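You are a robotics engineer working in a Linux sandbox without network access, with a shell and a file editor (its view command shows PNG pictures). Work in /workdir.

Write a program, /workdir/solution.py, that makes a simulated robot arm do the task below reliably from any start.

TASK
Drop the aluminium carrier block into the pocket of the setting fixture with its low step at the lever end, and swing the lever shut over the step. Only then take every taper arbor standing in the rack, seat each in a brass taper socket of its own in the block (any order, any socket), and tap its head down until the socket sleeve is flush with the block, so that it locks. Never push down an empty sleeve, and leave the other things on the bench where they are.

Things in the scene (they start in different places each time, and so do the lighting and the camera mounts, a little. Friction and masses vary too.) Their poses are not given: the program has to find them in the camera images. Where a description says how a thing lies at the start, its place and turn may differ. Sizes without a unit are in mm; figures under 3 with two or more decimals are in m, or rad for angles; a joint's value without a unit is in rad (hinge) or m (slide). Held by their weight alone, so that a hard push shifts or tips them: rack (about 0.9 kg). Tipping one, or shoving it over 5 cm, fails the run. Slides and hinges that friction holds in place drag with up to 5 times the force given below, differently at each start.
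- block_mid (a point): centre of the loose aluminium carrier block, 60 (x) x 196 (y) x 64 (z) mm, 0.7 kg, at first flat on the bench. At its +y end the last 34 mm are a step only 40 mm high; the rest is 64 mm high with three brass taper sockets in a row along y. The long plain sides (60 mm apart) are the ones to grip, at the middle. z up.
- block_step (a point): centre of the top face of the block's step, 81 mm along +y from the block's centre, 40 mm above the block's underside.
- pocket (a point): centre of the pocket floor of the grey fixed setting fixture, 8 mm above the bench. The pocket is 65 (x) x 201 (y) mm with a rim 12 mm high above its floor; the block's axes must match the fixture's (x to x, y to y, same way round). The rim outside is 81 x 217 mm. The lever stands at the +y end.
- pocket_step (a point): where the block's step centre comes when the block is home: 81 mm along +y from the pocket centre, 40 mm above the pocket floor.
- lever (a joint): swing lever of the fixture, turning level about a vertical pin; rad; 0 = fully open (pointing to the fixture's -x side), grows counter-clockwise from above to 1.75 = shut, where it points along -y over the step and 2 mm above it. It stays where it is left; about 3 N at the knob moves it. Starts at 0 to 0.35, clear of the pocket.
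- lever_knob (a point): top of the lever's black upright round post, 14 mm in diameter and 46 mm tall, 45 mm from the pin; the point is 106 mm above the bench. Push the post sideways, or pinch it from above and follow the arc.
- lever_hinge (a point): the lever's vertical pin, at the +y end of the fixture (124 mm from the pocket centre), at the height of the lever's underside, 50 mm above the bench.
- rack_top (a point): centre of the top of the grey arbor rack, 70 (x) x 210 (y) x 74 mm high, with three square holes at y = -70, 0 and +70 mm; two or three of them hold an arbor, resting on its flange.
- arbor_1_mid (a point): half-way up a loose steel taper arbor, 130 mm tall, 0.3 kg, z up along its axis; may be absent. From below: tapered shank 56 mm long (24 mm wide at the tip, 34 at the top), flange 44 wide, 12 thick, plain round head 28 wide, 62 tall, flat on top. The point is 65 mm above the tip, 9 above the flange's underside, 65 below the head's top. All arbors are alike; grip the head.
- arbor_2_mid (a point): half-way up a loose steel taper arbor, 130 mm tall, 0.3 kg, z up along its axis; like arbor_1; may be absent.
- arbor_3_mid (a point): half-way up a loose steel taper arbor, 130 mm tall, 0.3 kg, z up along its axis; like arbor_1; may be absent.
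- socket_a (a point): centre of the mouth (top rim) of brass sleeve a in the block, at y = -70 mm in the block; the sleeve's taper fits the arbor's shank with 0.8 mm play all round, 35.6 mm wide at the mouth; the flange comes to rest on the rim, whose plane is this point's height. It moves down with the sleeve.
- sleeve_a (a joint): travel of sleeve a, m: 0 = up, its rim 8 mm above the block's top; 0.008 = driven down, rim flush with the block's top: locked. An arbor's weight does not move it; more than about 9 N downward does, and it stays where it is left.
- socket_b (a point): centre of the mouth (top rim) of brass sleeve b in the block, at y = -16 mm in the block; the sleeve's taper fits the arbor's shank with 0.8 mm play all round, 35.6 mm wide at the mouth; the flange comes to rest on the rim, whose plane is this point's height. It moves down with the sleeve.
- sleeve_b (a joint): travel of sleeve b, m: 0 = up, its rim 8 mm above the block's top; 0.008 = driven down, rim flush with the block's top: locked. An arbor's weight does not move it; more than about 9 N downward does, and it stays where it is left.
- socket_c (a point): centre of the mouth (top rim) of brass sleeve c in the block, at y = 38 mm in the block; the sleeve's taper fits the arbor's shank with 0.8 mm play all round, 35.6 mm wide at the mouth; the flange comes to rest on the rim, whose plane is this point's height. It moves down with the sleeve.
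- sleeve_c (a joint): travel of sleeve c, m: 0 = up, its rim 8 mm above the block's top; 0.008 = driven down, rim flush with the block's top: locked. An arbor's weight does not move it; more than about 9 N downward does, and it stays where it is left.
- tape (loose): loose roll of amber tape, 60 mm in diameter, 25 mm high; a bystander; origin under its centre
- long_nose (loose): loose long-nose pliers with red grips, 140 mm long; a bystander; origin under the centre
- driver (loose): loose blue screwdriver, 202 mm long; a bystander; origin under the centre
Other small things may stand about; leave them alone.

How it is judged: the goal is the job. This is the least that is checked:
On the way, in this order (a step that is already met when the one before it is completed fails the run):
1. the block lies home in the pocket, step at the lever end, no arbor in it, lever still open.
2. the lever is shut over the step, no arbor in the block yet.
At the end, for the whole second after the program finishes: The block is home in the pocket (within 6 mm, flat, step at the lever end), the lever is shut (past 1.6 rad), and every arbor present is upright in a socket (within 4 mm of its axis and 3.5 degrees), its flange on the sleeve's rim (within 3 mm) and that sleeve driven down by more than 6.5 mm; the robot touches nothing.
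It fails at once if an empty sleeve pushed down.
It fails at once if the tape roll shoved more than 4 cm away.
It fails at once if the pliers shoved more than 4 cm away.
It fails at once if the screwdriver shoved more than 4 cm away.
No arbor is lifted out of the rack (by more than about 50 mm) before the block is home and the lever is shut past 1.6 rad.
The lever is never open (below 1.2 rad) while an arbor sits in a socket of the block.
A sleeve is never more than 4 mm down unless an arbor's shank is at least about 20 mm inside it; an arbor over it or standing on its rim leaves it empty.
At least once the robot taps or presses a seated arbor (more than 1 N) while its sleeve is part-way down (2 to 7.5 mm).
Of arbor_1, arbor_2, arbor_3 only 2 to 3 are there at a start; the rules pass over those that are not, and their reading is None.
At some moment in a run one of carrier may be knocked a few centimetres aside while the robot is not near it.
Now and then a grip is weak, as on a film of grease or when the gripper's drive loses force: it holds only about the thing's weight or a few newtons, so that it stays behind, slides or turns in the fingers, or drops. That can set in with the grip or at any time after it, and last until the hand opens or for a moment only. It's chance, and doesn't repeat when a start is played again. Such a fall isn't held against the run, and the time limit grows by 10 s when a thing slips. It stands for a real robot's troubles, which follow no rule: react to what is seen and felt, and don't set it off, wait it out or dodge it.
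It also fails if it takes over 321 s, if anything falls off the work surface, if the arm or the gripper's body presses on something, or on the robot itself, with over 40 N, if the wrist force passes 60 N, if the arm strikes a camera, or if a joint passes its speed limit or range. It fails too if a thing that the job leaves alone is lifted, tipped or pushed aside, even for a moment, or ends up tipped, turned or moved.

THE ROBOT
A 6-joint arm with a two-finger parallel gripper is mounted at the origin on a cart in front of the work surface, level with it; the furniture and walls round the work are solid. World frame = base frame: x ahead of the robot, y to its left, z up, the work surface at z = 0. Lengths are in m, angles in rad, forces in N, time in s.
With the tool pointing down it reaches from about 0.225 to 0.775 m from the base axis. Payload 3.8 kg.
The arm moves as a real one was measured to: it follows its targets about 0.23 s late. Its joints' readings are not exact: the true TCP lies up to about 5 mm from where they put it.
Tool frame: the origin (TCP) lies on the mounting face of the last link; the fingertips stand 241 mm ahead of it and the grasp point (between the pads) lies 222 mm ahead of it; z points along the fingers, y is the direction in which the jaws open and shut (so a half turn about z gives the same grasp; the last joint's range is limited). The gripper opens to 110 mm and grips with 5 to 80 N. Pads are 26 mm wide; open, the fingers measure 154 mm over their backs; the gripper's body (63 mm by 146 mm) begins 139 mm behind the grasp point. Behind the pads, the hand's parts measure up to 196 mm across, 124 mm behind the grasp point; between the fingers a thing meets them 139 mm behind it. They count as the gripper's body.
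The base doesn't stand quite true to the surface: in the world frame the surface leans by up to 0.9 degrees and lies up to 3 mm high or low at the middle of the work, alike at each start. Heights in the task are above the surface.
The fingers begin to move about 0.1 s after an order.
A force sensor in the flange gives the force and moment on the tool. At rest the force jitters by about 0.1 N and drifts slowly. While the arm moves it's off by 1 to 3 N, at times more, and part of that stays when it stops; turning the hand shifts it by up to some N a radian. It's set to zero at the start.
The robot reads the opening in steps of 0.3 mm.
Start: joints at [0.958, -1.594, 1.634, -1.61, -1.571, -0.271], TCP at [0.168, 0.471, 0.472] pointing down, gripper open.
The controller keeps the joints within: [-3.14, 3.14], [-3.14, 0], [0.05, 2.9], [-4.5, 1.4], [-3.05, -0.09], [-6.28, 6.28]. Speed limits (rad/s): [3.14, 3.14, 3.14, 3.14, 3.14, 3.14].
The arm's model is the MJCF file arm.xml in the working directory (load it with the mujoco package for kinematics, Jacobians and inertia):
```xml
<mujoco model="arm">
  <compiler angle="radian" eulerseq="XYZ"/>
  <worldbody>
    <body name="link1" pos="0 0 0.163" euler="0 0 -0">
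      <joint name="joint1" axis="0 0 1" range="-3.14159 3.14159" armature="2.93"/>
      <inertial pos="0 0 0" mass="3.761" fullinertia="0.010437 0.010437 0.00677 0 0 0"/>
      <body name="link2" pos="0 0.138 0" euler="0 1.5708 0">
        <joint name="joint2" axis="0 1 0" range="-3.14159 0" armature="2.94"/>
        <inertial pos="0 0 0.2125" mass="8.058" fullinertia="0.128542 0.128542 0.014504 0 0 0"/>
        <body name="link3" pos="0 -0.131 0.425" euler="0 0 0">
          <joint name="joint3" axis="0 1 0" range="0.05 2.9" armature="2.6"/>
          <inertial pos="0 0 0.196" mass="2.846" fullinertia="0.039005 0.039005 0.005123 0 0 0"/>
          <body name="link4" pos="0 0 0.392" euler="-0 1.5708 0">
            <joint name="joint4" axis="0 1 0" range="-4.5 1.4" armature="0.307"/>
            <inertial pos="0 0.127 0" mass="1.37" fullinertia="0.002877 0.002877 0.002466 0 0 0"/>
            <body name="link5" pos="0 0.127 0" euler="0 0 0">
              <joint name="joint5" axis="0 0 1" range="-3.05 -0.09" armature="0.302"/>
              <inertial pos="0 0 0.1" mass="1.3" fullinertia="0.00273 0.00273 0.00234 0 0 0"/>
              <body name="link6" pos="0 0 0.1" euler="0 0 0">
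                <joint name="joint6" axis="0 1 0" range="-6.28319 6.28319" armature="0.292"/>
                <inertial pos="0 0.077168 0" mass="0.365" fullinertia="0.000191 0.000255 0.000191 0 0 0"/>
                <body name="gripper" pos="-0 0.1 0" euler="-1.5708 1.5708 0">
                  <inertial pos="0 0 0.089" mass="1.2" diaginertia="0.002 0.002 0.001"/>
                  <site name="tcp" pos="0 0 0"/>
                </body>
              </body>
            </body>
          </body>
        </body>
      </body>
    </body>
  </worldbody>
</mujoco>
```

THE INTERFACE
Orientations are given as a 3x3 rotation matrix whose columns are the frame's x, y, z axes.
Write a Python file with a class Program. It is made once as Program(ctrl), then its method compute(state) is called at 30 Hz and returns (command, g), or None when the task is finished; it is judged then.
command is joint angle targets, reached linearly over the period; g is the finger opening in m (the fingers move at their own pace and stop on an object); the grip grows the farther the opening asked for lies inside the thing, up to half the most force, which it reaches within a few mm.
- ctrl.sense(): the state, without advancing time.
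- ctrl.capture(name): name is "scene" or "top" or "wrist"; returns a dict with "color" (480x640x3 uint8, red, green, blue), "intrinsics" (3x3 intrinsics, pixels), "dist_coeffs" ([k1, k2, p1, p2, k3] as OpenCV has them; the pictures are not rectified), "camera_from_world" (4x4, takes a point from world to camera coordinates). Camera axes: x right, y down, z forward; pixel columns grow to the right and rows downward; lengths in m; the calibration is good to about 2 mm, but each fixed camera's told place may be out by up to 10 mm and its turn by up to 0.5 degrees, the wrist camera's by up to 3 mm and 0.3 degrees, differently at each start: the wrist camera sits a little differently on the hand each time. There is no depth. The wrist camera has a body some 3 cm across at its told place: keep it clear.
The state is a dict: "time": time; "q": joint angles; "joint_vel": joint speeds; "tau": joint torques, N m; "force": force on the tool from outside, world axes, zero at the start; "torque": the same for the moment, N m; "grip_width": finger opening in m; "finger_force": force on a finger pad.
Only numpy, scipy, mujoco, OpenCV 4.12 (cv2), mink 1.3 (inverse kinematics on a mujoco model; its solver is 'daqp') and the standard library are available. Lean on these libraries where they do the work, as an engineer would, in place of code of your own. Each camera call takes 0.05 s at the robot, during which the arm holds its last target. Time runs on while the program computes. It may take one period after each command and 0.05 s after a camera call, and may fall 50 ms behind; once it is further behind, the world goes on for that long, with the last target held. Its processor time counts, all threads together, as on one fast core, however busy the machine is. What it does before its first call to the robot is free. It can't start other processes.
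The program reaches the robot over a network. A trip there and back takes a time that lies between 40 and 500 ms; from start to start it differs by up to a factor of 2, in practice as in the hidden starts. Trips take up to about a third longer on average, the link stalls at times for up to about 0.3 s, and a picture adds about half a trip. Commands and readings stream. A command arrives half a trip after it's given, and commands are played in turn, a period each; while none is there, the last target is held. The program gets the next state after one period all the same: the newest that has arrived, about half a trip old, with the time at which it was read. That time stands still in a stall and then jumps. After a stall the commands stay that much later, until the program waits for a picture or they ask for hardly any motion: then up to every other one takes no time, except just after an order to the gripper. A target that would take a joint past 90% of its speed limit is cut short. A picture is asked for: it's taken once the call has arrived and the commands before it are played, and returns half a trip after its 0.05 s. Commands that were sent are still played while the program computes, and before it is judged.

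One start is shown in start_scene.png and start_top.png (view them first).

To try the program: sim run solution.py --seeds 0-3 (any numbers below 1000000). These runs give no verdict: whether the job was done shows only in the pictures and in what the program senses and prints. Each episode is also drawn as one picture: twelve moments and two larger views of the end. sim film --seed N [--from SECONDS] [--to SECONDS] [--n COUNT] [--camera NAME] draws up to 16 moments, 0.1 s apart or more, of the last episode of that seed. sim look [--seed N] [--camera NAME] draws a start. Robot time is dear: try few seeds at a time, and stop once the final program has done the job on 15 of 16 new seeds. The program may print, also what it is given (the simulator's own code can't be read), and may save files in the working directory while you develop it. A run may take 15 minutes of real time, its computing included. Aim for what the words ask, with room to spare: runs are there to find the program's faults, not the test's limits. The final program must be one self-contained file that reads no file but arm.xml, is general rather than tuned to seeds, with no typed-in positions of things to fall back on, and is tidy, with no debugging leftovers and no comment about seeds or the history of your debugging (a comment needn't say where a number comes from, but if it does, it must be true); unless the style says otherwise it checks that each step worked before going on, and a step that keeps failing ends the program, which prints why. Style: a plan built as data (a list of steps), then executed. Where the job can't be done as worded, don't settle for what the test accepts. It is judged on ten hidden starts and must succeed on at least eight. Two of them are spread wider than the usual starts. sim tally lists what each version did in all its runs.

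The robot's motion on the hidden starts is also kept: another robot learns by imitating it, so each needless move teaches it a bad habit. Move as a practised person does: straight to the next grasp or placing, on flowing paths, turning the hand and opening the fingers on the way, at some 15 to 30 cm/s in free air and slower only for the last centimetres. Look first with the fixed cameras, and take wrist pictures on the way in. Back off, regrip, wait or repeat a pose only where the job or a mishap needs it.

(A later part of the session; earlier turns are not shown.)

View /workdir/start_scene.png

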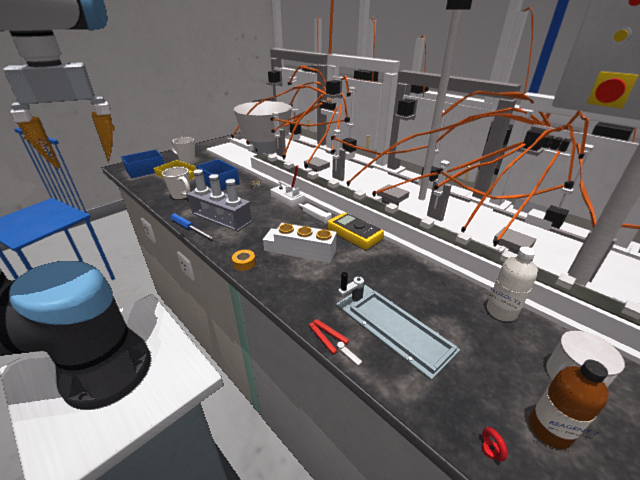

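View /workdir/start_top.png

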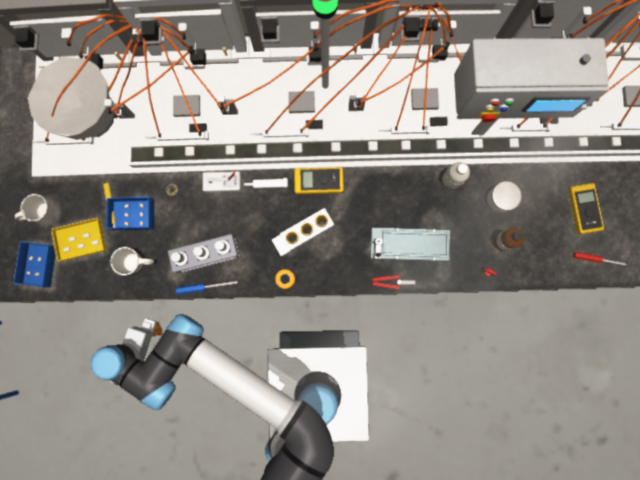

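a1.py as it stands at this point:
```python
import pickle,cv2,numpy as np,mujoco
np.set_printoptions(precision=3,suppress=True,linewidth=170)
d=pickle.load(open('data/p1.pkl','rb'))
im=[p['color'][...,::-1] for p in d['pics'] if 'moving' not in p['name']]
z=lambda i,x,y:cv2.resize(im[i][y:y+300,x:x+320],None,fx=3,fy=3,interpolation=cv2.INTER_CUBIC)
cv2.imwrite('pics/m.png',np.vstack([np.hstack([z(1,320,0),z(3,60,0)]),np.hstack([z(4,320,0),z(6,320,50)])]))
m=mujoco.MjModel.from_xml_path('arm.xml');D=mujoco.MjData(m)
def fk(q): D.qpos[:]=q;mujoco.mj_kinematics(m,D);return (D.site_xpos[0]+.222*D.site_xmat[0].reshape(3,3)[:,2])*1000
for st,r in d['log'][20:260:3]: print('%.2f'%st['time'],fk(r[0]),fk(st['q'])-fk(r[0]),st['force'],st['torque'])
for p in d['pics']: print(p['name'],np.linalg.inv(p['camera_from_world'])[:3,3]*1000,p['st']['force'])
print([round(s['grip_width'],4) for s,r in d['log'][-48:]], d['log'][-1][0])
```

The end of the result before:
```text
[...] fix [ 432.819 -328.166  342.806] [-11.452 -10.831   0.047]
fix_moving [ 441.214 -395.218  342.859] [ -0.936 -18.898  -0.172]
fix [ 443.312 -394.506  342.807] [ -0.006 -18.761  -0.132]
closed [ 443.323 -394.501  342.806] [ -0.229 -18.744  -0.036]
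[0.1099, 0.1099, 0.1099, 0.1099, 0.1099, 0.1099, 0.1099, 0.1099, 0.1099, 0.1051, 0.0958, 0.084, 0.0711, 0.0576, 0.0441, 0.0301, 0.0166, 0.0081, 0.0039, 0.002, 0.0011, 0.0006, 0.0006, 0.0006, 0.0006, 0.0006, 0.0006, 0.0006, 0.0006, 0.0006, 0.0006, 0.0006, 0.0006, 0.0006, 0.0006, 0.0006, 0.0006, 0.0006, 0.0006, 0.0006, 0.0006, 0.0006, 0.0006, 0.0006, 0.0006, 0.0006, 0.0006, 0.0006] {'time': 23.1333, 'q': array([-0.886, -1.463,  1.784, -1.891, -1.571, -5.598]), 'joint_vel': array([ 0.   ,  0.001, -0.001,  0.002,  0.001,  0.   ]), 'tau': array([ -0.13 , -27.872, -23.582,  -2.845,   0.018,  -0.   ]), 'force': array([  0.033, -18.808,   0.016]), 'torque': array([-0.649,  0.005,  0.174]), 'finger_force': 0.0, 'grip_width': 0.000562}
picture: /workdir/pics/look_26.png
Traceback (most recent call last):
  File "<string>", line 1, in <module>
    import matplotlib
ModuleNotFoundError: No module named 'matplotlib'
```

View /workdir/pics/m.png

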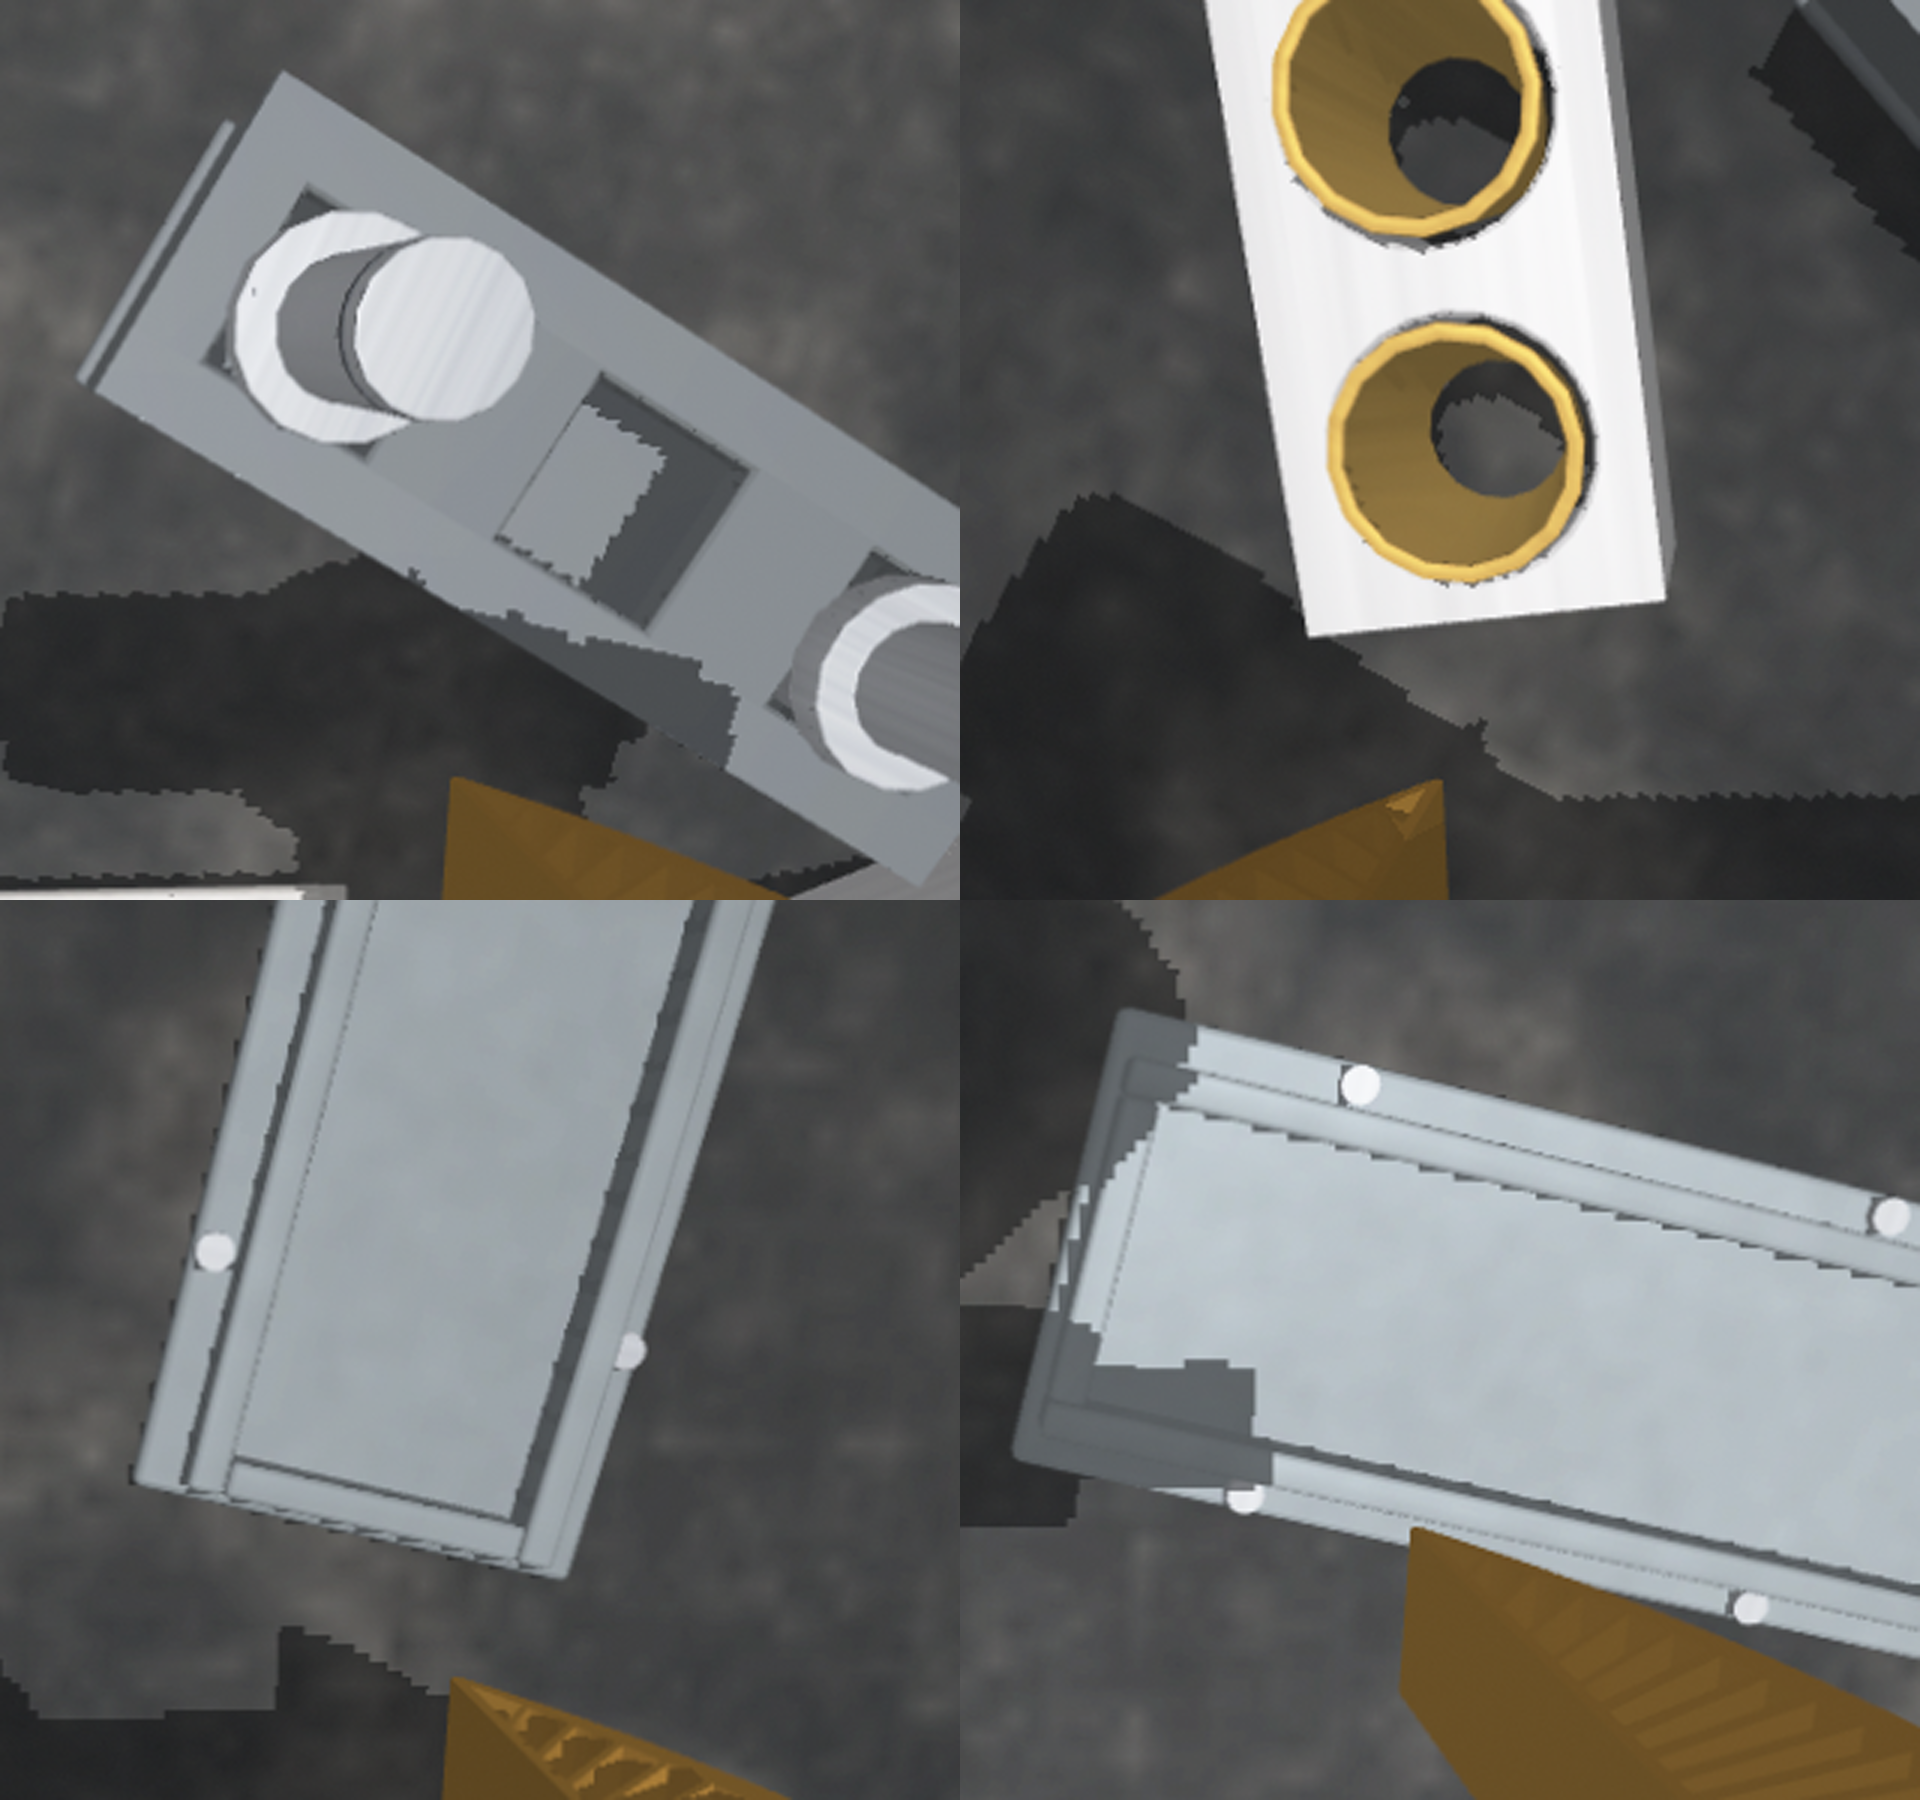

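```bash
cd /workdir; mkdir -p src; cat > src/a_head.py <<'E'
"""Load the carrier block into the setting fixture, shut the lever, then seat and tap every arbor.

The top camera finds the things roughly. Wrist pictures taken on the way in refine them by fitting
edge models. The flange force sensor weighs what is carried and guards every contact.
"""
from collections import deque
from dataclasses import dataclass

import cv2
import mink
import mujoco
import numpy as np
from scipy.ndimage import gaussian_filter1d, uniform_filter1d
from scipy.spatial.transform import Rotation

cv2.setNumThreads(1)

DT = 1 / 30
UP = np.array([0.0, 0.0, 1.0])

# The hand.
GRASP_AHEAD = 0.222          # grasp point ahead of the flange
TIP = 0.019                  # fingertips ahead of the grasp point
PAD_HALF = 0.013
REACH = (0.225, 0.775)

# The things. Each has its origin in the middle of its underside, an arbor in that of its flange.
BLOCK_X, BLOCK_Y, BLOCK_TOP = 0.030, 0.098, 0.064
STEP_Y, STEP_TOP = 0.064, 0.040
SOCKET_Y = (-0.070, -0.016, 0.038)
SOCKET_R, SLEEVE_R, SLEEVE_TRAVEL = 0.0178, 0.0203, 0.008
POCKET_X, POCKET_Y, POCKET_FLOOR = 0.0325, 0.1005, 0.008
RIM_X, RIM_Y, RIM_TOP = 0.0405, 0.1085, 0.020
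PLATE_X, PLATE_Y = 0.0485, (-0.1125, 0.1400)     # the fixture's base plate, measured in pictures
HINGE_Y, LEVER_TOP, LEVER_SHUT = 0.124, 0.060, 1.75
KNOB_ARM, KNOB_R, KNOB_TOP = 0.045, 0.007, 0.106
RACK_X, RACK_Y, RACK_TOP = 0.035, 0.105, 0.074
HOLE_Y = (-0.070, 0.0, 0.070)
SHANK, FLANGE_R, FLANGE_TOP, HEAD_R, HEAD_TOP = 0.056, 0.022, 0.012, 0.014, 0.074


class Mishap(Exception):
    """A step did not work; it may be tried again."""


# ---------------------------------------------------------------- geometry

def frame(position=(0, 0, 0), yaw=0.0, rotvec=None):
    pose = np.eye(4)
    pose[:3, :3] = cv2.Rodrigues(np.array(yaw * UP if rotvec is None else rotvec, float))[0]
    pose[:3, 3] = position
    return pose


def apply(pose, points):
    return np.asarray(points) @ pose[:3, :3].T + pose[:3, 3]


def yaw_of(pose):
    return np.arctan2(pose[1, 0], pose[0, 0])


def tilt_of(pose):
    return np.arccos(np.clip(pose[2, 2], -1, 1))


def nearest_turn(angle, reference, period=np.pi):
    return angle + period * np.round((reference - angle) / period)


def hand_down(position, yaw):
    """The hand's frame (tool axes, at the grasp point), pointing down."""
    return frame(position, yaw) @ np.diag([1.0, -1.0, -1.0, 1.0])


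def raised(pose, height):
    return frame(height * UP) @ pose


def unit(vectors):
    return vectors / (np.linalg.norm(vectors, axis=-1, keepdims=True) + 1e-12)


inv = np.linalg.inv
norm = np.linalg.norm


E
cat > src/b_vision.py <<'E'
# ---------------------------------------------------------------- edge models
# A model has a row for each edge point: position, direction along the edge, direction across it,
# and contrast (+1: darker across the edge, -1: brighter, 0: either).

def line(start, end, across, contrast, spacing=0.003):
    start, end = np.array(start, float), np.array(end, float)
    count = max(3, int(norm(end - start) / spacing))
    points = np.linspace(start, end, count + 2)[1:-1]
    return np.c_[points, np.tile([*unit(end - start), *across, contrast], (count, 1))]


def rectangle(half_x, y0, y1, z, contrast):
    sides = [line((s * half_x, y0, z), (s * half_x, y1, z), (s, 0, 0), contrast, 0.004) for s in (-1, 1)]
    ends = [line((-half_x, y, z), (half_x, y, z), (0, s, 0), contrast, 0.002) for y, s in ((y0, -1), (y1, 1))]
    return np.vstack(sides + ends)


def circle(centre, radius, contrast, count=28):
    angle = np.linspace(0, 2 * np.pi, count, endpoint=False)
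    out = np.c_[np.cos(angle), np.sin(angle), np.zeros(count)]
    return np.c_[centre + radius * out, np.cross(UP, out), out, np.full(count, contrast)]


def finger_edges(opening):
    edges = []
    for s in (-1, 1):
        y = s * opening / 2
        edges.append(line((-PAD_HALF, y, TIP), (PAD_HALF, y, TIP), (0, -s, 0), 1, 0.001))
        edges.append(line((PAD_HALF, y, TIP), (PAD_HALF, y, -0.08), (1, 0, 0), 1, 0.002))
    return np.vstack(edges)


BLOCK_EDGES = np.vstack(
    [rectangle(BLOCK_X, -BLOCK_Y, STEP_Y, BLOCK_TOP, 1), rectangle(BLOCK_X, STEP_Y - 0.002, BLOCK_Y, STEP_TOP, 1)]
    + [circle((0, y, BLOCK_TOP + 0.007), r, c) for y in SOCKET_Y for r, c in ((SOCKET_R, -1), (SLEEVE_R, 0))])
PLATE_EDGES = rectangle(PLATE_X, *PLATE_Y, POCKET_FLOOR, 1)
FIXTURE_EDGES = np.vstack([PLATE_EDGES])
RACK_EDGES = rectangle(RACK_X, -RACK_Y, RACK_Y, RACK_TOP, 1)
ARBOR_EDGES = np.vstack([circle((0, 0, HEAD_TOP), HEAD_R, 0, 40), circle((0, 0, FLANGE_TOP), FLANGE_R, 1, 40)])


class Solids:
    """Rough solids of the things and the fingers, to tell which edge points a camera can see."""

    def __init__(self):
        def box(half_x, y0, y1, z0, z1, x=0.0):
            return (f'<geom type="box" pos="{x} {(y0 + y1) / 2} {(z0 + z1) / 2}" '
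                    f'size="{half_x} {(y1 - y0) / 2} {(z1 - z0) / 2}"/>')

        def post(x, y, radius, z0, z1):
            return f'<geom type="cylinder" size="{radius}" fromto="{x} {y} {z0} {x} {y} {z1}"/>'

        arbor = post(0, 0, HEAD_R, -SHANK, HEAD_TOP) + post(0, 0, FLANGE_R, 0, FLANGE_TOP)
        finger = '<geom type="mesh" mesh="finger"/>'
        shapes = {
            "block": [box(BLOCK_X, -BLOCK_Y, STEP_Y, 0, BLOCK_TOP) + box(BLOCK_X, STEP_Y, BLOCK_Y, 0, STEP_TOP)],
            "fixture": [box(RIM_X, -RIM_Y, RIM_Y, 0, RIM_TOP) + post(0, HINGE_Y, 0.012, 0, LEVER_TOP)],
            "lever": [box(0.028, -0.009, 0.009, 0.05, LEVER_TOP, 0.028) + post(KNOB_ARM, 0, KNOB_R, 0.05, KNOB_TOP)],
            "arbor": [arbor] * 3,
            "finger": [finger] * 2,
        }
        outline = [(-0.0008, 0.0205), (0.004, 0.0205), (0.026, -0.04), (0.040, -0.09), (0.05, -0.13), (-0.0008, -0.13)]
        vertices = " ".join(f"{x} {y} {z}" for x in (-0.015, 0.015) for y, z in outline)
        bodies = "".join(f'<body mocap="true">{geoms}</body>' for copies in shapes.values() for geoms in copies)
        self.kinds = [kind for kind, copies in shapes.items() for _ in copies]
        self.model = mujoco.MjModel.from_xml_string(
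            f'<mujoco><asset><mesh name="finger" vertex="{vertices}"/></asset><worldbody>{bodies}</worldbody></mujoco>')
        self.data = mujoco.MjData(self.model)

    def visible(self, eye, points, things):
        """Which points are seen from the eye past the things, a list of (kind, pose)."""
        self.data.mocap_pos[:] = -10 * UP
        free = list(self.kinds)
        for kind, pose in things:
            body = free.index(kind)
            free[body] = None
            self.data.mocap_pos[body] = pose[:3, 3]
            mujoco.mju_mat2Quat(self.data.mocap_quat[body], pose[:3, :3].ravel())
        mujoco.mj_kinematics(self.model, self.data)
        geom = np.zeros(1, np.int32)
        hits = np.array([mujoco.mj_ray(self.model, self.data, eye, ray, None, 1, -1, geom)
                         for ray in unit(points - eye)])
        return (hits < 0) | (hits > norm(points - eye, axis=1) - 0.0015)


SOLIDS = Solids()


# ---------------------------------------------------------------- pictures

def sample(image, pixels):
    pixels = pixels.astype(np.float32)
    return cv2.remap(image, pixels[..., 0], pixels[..., 1], cv2.INTER_LINEAR, borderMode=cv2.BORDER_REPLICATE)


class Picture:
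    """An undistorted picture with its camera; a wrist picture also knows the hand's pose and opening."""

    def __init__(self, shot, correction=np.eye(4), camera_from_hand=None, opening=None):
        self.color = cv2.undistort(shot["color"], shot["intrinsics"], np.array(shot["dist_coeffs"])).astype(np.float32)
        camera_from_world = correction @ shot["camera_from_world"]
        self.matrix = shot["intrinsics"] @ camera_from_world[:3]
        self.eye = inv(camera_from_world)[:3, 3].copy()
        self.fingers = []
        if camera_from_hand is not None:
            self.hand = inv(camera_from_world) @ camera_from_hand
            self.fingers = [("finger", self.hand @ frame(yaw=turn) @ frame((0, opening / 2, 0))) for turn in (0, np.pi)]

    def project(self, points):
        rays = points @ self.matrix[:, :3].T + self.matrix[:, 3]
        return rays[..., :2] / rays[..., 2:]

    def plan_view(self, image, plane, size, cell):
        """The image on a plane's x-y grid of size (columns, rows) cells, and that grid's first cell."""
        corner = plane @ frame((-(size[0] - 1) * cell / 2, -(size[1] - 1) * cell / 2, 0))
        homography = (self.matrix @ corner)[:, [0, 1, 3]] * [cell, cell, 1]
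        return cv2.warpPerspective(image, homography, size, flags=cv2.INTER_LINEAR | cv2.WARP_INVERSE_MAP,
                                   borderMode=cv2.BORDER_REPLICATE), corner

    def in_sight(self, model, pose, things=()):
        """The part of a model that lies in the picture and is not hidden by the things or the fingers."""
        points = apply(pose, model[:, :3])
        pixels = self.project(points)
        inside = np.all((pixels > 4) & (pixels < np.array(self.color.shape[1::-1]) - 5), axis=1)
        return model[inside & SOLIDS.visible(self.eye, points, [*things, *self.fingers])]

    def outline(self, model, pose):
        """Pixels of a model's points and the image directions across its edges."""
        pixels = self.project(apply(pose, model[:, :3]))
        along, across = (self.project(apply(pose, model[:, :3] + 1e-4 * model[:, k:k + 3])) - pixels for k in (3, 6))
        normals = unit(along[:, ::-1] * [1, -1])
        return pixels, normals * np.sign(np.sum(normals * across, axis=1, keepdims=True))

    @staticmethod
    def edge_strength(before, after, contrast):
        drop = before - after
        return np.where(contrast == 0, np.abs(drop).mean(axis=-1), np.maximum(contrast * drop.mean(axis=-1), 0))

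    def scores(self, model, pose, candidates, gap=2.0):
        """How well (0 to 1) a model's edges show at each of many poses near the given one."""
        if len(model) < 8:
            return np.zeros(len(candidates))
        normals = gap * self.outline(model, pose)[1].astype(np.float32)
        rays = np.c_[model[:, :3], np.ones(len(model))].astype(np.float32) @ \
            (self.matrix @ candidates).transpose(0, 2, 1).astype(np.float32)
        pixels = rays[..., :2] / rays[..., 2:]
        image = np.log(self.color[..., 2] + 15)
        strength = self.edge_strength(sample(image, pixels - normals)[..., None],
                                      sample(image, pixels + normals)[..., None], model[:, 9].astype(np.float32))
        return np.minimum(strength / 0.3, 1).mean(axis=1)

    def search(self, model, pose, reach, turns=(0.0,), step=0.002):
        """The level shift and turn of a pose at which the model's edges show best."""
        steps = np.arange(-reach, reach + step / 2, step)
        shifts = np.zeros((len(steps) ** 2, 4, 4))
        shifts[:, :2, 3] = np.reshape(np.meshgrid(steps, steps), (2, -1)).T
        candidates = np.concatenate([pose @ frame(yaw=turn) + shifts for turn in turns])
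        return candidates[np.argmax(self.scores(model[::1 + len(model) // 120], pose, candidates))]

    def fit(self, model, pose, spread, reaches=(6, 4, 3, 2)):
        """Pull a model onto the picture's edges. spread is how far the pose may be out: along, then
        about, its own axes. Returns the pose and the share of the points that lie on an edge."""
        if len(model) < 12:
            return pose, 0.0
        spread = np.array(spread, float)
        rows = np.arange(len(model))
        change = np.zeros(6)

        def moved(by):
            return pose @ frame((by * spread)[:3], rotvec=(by * spread)[3:])

        for reach in reaches:
            pixels, normals = self.outline(model, moved(change))
            offsets = np.arange(-reach - 1.5, reach + 1.75, 0.5)
            probes = pixels[:, None] + offsets[:, None] * normals[:, None]
            sideways = (normals[:, ::-1] * [1, -1])[:, None]
            profile = sum(sample(self.color, probes + k * sideways) for k in (-1.5, -0.5, 0.5, 1.5)) / 4
            strength = self.edge_strength(profile[:, :-4], profile[:, 4:], model[:, 9:])
            strength = gaussian_filter1d(strength, 1.0, axis=1) / (profile.mean(axis=(1, 2))[:, None] + 15)
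            low, mid, high, offsets = strength[:, :-2], strength[:, 1:-1], strength[:, 2:], offsets[3:-3]
            peaks = np.where((mid > low) & (mid >= high) & (mid > 0.035), mid, 0)
            best = np.argmax(np.sqrt(peaks) * np.exp(-0.5 * (offsets / reach) ** 2), axis=1)
            low, mid, high, peak = (a[rows, best] for a in (low, mid, high, peaks))
            gaps = offsets[best] + 0.25 * np.clip((high - low) / np.maximum(2 * mid - low - high, 1e-9), -1, 1)
            jacobian = np.stack([np.sum((self.project(apply(moved(change + d), model[:, :3])) - pixels) * normals, 1)
                                 for d in 1e-3 * np.eye(6)], axis=1) / 1e-3
            update = np.zeros(6)
            for scale in np.geomspace(reach, reach / 4, 5):
                weights = np.minimum(peak / 0.15, 1) / (1 + ((gaps - jacobian @ update) / scale) ** 2) ** 2
                weighted = jacobian.T * weights
                update = np.linalg.solve(weighted @ jacobian + np.eye(6), weighted @ gaps - change)
            change += update
        return moved(change), np.mean((peak > 0) & (np.abs(gaps - jacobian @ update) < 1.0))


def wrist_correction(shot, hand, opening):
    """What to put before the wrist camera's told pose so that the fingers appear where they are."""
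    picture = Picture(shot)
    red, _, blue = cv2.split(picture.color)
    picture.color = cv2.merge([np.maximum(red - blue, 0)] * 3)
    seen, share = picture.fit(finger_edges(opening), hand, [0.002] * 3 + [0.001] * 3, (20, 12, 6, 3, 2))
    if share < 0.5:
        return np.eye(4)
    return shot["camera_from_world"] @ seen @ inv(hand) @ inv(shot["camera_from_world"])


# ---------------------------------------------------------------- finding things from above

CELL = 0.003
WORK_CENTRE = (0.45, 0.0)        # the searched area: all that the arm reaches ahead of it
WORK_CELLS = (240, 520)


def reachable(pose):
    return REACH[0] < norm(pose[:2, 3]) < REACH[1] + 0.03


def local_peaks(score, count, least):
    rows, columns = np.nonzero((score >= cv2.dilate(score, np.ones((9, 9)))) & (score > least))
    order = np.argsort(-score[rows, columns])[:count]
    return np.c_[columns[order], rows[order]]


def find_block(picture):
    """The upright block, by its row of three brass sockets in a bright face; None if it is not seen."""
    height = BLOCK_TOP + 0.005
    blue = np.log(cv2.GaussianBlur(picture.color[..., 2], (0, 0), 0.8) + 15)
    view, corner = picture.plan_view(blue, frame((*WORK_CENTRE, height)), WORK_CELLS, CELL)
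    disc = (np.hypot(*np.mgrid[-8:9, -8:9]) * CELL > SLEEVE_R).astype(np.float32)
    likeness = cv2.filter2D(view, -1, (disc - disc.mean()) / disc.size)
    likeness[8:-8, 8:-8] *= cv2.matchTemplate(view, disc, cv2.TM_CCOEFF_NORMED) > 0.55
    spots = local_peaks(likeness, 40, 0.05) * CELL + corner[:2, 3]
    x, y = np.meshgrid(np.arange(-0.036, 0.037, CELL), np.arange(-0.129, 0.106, CELL))
    pattern = (np.abs(x) < BLOCK_X) & (np.abs(y) < BLOCK_Y)
    for socket in SOCKET_Y:
        pattern &= np.hypot(x, y - socket) > SLEEVE_R
    grid = np.dstack([x, y, np.where(y > STEP_Y, STEP_TOP, height)])
    best, best_match = None, 0.55
    for first in spots:
        for last in spots[np.abs(norm(spots - first, axis=1) - (SOCKET_Y[2] - SOCKET_Y[0])) < 0.008]:
            along = unit(last - first)
            pose = frame((*((first + last) / 2 - SOCKET_Y[1] * along), 0), np.arctan2(-along[0], along[1]))
            match = np.corrcoef(sample(blue, picture.project(apply(pose, grid))).ravel(), pattern.ravel())[0, 1]
            if match > best_match and reachable(pose):
                best, best_match = pose, match
    return best


def find_rectangles(picture, half_x, half_y, height):
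    """Pale rectangles of a size at a height: (score, pose on the bench), best first."""
    pale = np.log(picture.color.min(axis=2) + 15)
    view, corner = picture.plan_view(pale, frame((*WORK_CENTRE, height)), WORK_CELLS, CELL)
    view = cv2.GaussianBlur(view, (0, 0), 1.0)
    pad = int(np.hypot(half_x, half_y) / CELL) + 2
    slope_y, slope_x = (np.pad(slope, pad) for slope in np.gradient(view))
    rows, columns = view.shape
    best, best_yaw = np.zeros_like(view), np.zeros_like(view)
    for yaw in np.radians(np.arange(0, 180, 3)):
        x_axis, y_axis = frame(yaw=yaw)[:2, :2].T
        score = np.ones_like(view)
        for axis, distance, along, count in ((x_axis, half_x, half_y * y_axis, 10), (y_axis, half_y, half_x * x_axis, 5)):
            slope = np.clip(cv2.addWeighted(slope_x, axis[0] / 0.12, slope_y, axis[1] / 0.12, 0), -1, 1)
            for side in (-1, 1):
                spots = np.rint((side * distance * axis + np.outer(np.linspace(-0.85, 0.85, count), along)) / CELL)
                total = sum(slope[v:v + rows, u:u + columns] for u, v in spots.astype(int) + pad)
                score *= np.maximum(total * (-side / count), 0)
        best_yaw[score > best] = yaw
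        best = np.maximum(best, score)
    found = [(best[v, u], frame((*(corner[:2, 3] + CELL * np.array([u, v])), 0), best_yaw[v, u]))
             for u, v in local_peaks(best, 12, 0.03)]
    return [(score, pose) for score, pose in found if reachable(pose)]


E
cat > t1.py <<'E'
exec(open('src/a_head.py').read()+open('src/b_vision.py').read())
import pickle,glob,time
np.set_printoptions(precision=2,suppress=True,linewidth=170)
S=[pickle.load(open(f,'rb')) for f in sorted(glob.glob('data/start_*'))]
out=[]
for i in [1,2,3,4,5,6]+list(range(9,27)):
    sh=dict(S[1]['top']); sh['color']=cv2.imread(f'pics/look_{i}.png')[...,::-1].copy()
    t=time.process_time(); p=Picture(sh); b=find_block(p); t1=time.process_time()
    F=find_rectangles(p,PLATE_X,.126,.008); R=find_rectangles(p,RACK_X,RACK_Y,RACK_TOP)
    print(i,'%.2f %.2f'%(t1-t,time.process_time()-t1),b[:2,3],'F',[(round(float(s),2),round(float(q[1,3]),2)) for s,q in F[:3]],'R',[(round(float(s),2),round(float(q[1,3]),2)) for s,q in R[:4]])
    im=p.color.astype(np.uint8).copy()
    for m,q,c in ((BLOCK_EDGES,b,(255,0,0)),(rectangle(PLATE_X,-.126,.126,.008,1),F[0][1],(0,255,0)),(RACK_EDGES,R[0][1],(0,255,255))):
        for u in p.outline(m,q)[0]: im[int(u[1]+.5),int(u[0]+.5)]=c
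    out.append(im[150:320,110:510,::-1])
cv2.imwrite('pics/m.png',np.vstack([np.hstack(out[i:i+4]) for i in range(0,24,4)]))
m=mujoco.MjModel.from_xml_path('arm.xml');cf=mink.Configuration(m);cf.update(np.array([ 0.9577, -1.5943,  1.6338, -1.6103, -1.5708, -0.2714]))
H=cf.get_transform_frame_to_world('tcp','site').as_matrix()@frame((0,0,.222))
for s in S:
    p=Picture(s['wrist']); r,_,b=cv2.split(p.color); p.color=cv2.merge([np.maximum(r-b,0)]*3)
    for sp in (.001,.01):
        seen,share=p.fit(finger_edges(.11),H,[.002]*3+[sp]*3,(20,12,6,3,2)); D=inv(H)@seen
        print(D[:3,3]*1000,np.degrees(Rotation.from_matrix(D[:3,:3]).as_rotvec()),share)
E
python t1.py
```

View /workdir/pics/m.png

```text
1 0.09 1.05 [ 0.58 -0.02] F [(0.82, 0.28), (0.04, 0.16), (0.04, 0.16)] R [(0.97, -0.28), (0.78, -0.02), (0.13, -0.08), (0.05, -0.18)]
2 0.08 1.03 [0.53 0.07] F [(1.0, -0.2), (0.08, 0.15), (0.03, 0.38)] R [(0.96, 0.33), (0.14, 0.58), (0.13, 0.57), (0.1, -0.0)]
3 0.09 1.13 [0.49 0.05] F [(0.98, 0.35), (0.11, 0.14), (0.06, 0.31)] R [(1.0, -0.37), (1.0, -0.37), (0.84, 0.05), (0.14, 0.32)]
4 0.09 1.07 [0.51 0.15] F [(0.96, -0.26), (0.1, 0.16), (0.04, 0.12)] R [(1.0, 0.38), (1.0, 0.39), (0.7, 0.15), (0.17, 0.22)]
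5 0.09 1.04 [0.51 0.15] F [(0.88, 0.37), (0.08, 0.14), (0.04, 0.35)] R [(0.87, -0.12), (0.11, 0.58), (0.09, 0.15), (0.05, 0.13)]
6 0.09 1.05 [ 0.54 -0.05] F [(0.95, -0.32), (0.1, 0.14)] R [(1.0, 0.33), (1.0, 0.33), (1.0, 0.33), (0.1, -0.33)]
9 0.08 1.14 [0.54 0.05] F [(0.59, 0.34), (0.11, 0.17), (0.04, 0.17)] R [(1.0, -0.18), (1.0, -0.18), (0.85, 0.05), (0.09, 0.31)]
10 0.09 1.03 [ 0.5  -0.02] F [(0.91, -0.3), (0.1, 0.15), (0.04, 0.32)] R [(1.0, 0.33), (1.0, 0.33), (1.0, 0.33), (1.0, 0.33)]
11 0.08 1.08 [0.51 0.09] F [(0.95, 0.28), (0.09, 0.12), (0.07, 0.14)] R [(1.0, -0.35), (0.28, 0.26), (0.26, 0.09), (0.1, 0.56)]
12 0.08 1.03 [0.51 0.11] F [(0.67, -0.17), (0.12, 0.17), (0.04, 0.33)] R [(0.48, 0.11), (0.27, 0.36), (0.07, 0.6), (0.06, 0.15)]
13 0.08 1.05 [ 0.47 -0.06] F [(0.93, -0.25), (0.11, 0.13), (0.07, 0.37)] R [(0.77, 0.38), (0.49, -0.06), (0.15, 0.42), (0.13, -0.04)]
14 0.08 1.10 [0.54 0.03] F [(0.88, 0.3), (0.11, 0.14), (0.03, 0.14)] R [(0.98, -0.27), (0.44, 0.03), (0.07, 0.28), (0.06, 0.54)]
15 0.07 1.02 [0.5  0.03] F [(0.77, 0.36), (0.06, 0.33), (0.06, 0.14)] R [(1.0, -0.25), (0.42, 0.03), (0.09, 0.34), (0.06, 0.57)]
16 0.07 1.04 [0.57 0.13] F [(0.76, 0.25), (0.12, 0.15), (0.05, 0.39)] R [(0.97, -0.14), (0.83, 0.12), (0.19, 0.17), (0.11, 0.15)]
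17 0.08 1.05 [0.5  0.13] F [(0.76, -0.29), (0.09, 0.14)] R [(0.98, 0.32), (0.23, 0.13), (0.07, 0.2), (0.07, 0.57)]
18 0.07 1.10 [ 0.51 -0.09] F [(0.97, 0.29), (0.1, 0.13), (0.04, 0.21)] R [(1.0, -0.33), (1.0, -0.33), (0.53, -0.09), (0.18, 0.27)]
19 0.09 1.04 [0.56 0.02] F [(0.81, -0.33), (0.07, 0.14), (0.04, 0.11)] R [(0.91, 0.32), (0.79, 0.02), (0.11, -0.33), (0.08, 0.59)]
20 0.08 1.06 [0.55 0.03] F [(0.9, 0.33), (0.08, 0.13), (0.05, -0.18)] R [(0.6, -0.21), (0.36, 0.03), (0.1, 0.3), (0.09, 0.56)]
21 0.08 0.99 [0.53 0.07] F [(0.62, 0.38), (0.11, 0.15), (0.06, 0.35)] R [(1.0, -0.32), (0.47, 0.07), (0.1, 0.03), (0.08, 0.13)]
22 0.07 0.93 [ 0.47 -0.05] F [(0.91, 0.31), (0.14, 0.33), (0.12, 0.16)] R [(0.49, -0.21), (0.42, -0.05), (0.21, 0.28), (0.08, -0.03)]
23 0.07 0.93 [0.48 0.12] F [(0.98, -0.27), (0.11, 0.15), (0.08, 0.34)] R [(0.93, 0.38), (0.13, -0.27), (0.09, -0.26), (0.07, 0.27)]
24 0.07 0.92 [ 0.5  -0.02] F [(0.97, 0.38), (0.11, 0.13), (0.04, 0.31)] R [(0.87, -0.28), (0.18, 0.35), (0.11, -0.03), (0.1, 0.57)]
25 0.07 0.95 [ 0.5  -0.04] F [(0.95, -0.29), (0.1, 0.15), (0.04, 0.35)] R [(0.62, 0.33), (0.13, -0.04), (0.05, 0.14), (0.04, -0.58)]
26 0.06 0.97 [0.5 0. ] F [(0.92, 0.27), (0.08, 0.13)] R [(1.0, -0.33), (0.36, 0.0), (0.12, 0.24), (0.09, 0.57)]
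[ 0.09  2.55 -2.04] [-0.04  0.01 -0.02] 1.0
[ 0.15  2.56 -2.09] [-0.1  0.1 -0. ] 1.0
[ 0.53 -0.26 -2.25] [-0.1   0.01 -0.04] 1.0
[ 0.58 -0.22 -2.51] [-0.25  0.08 -0.04] 1.0
```

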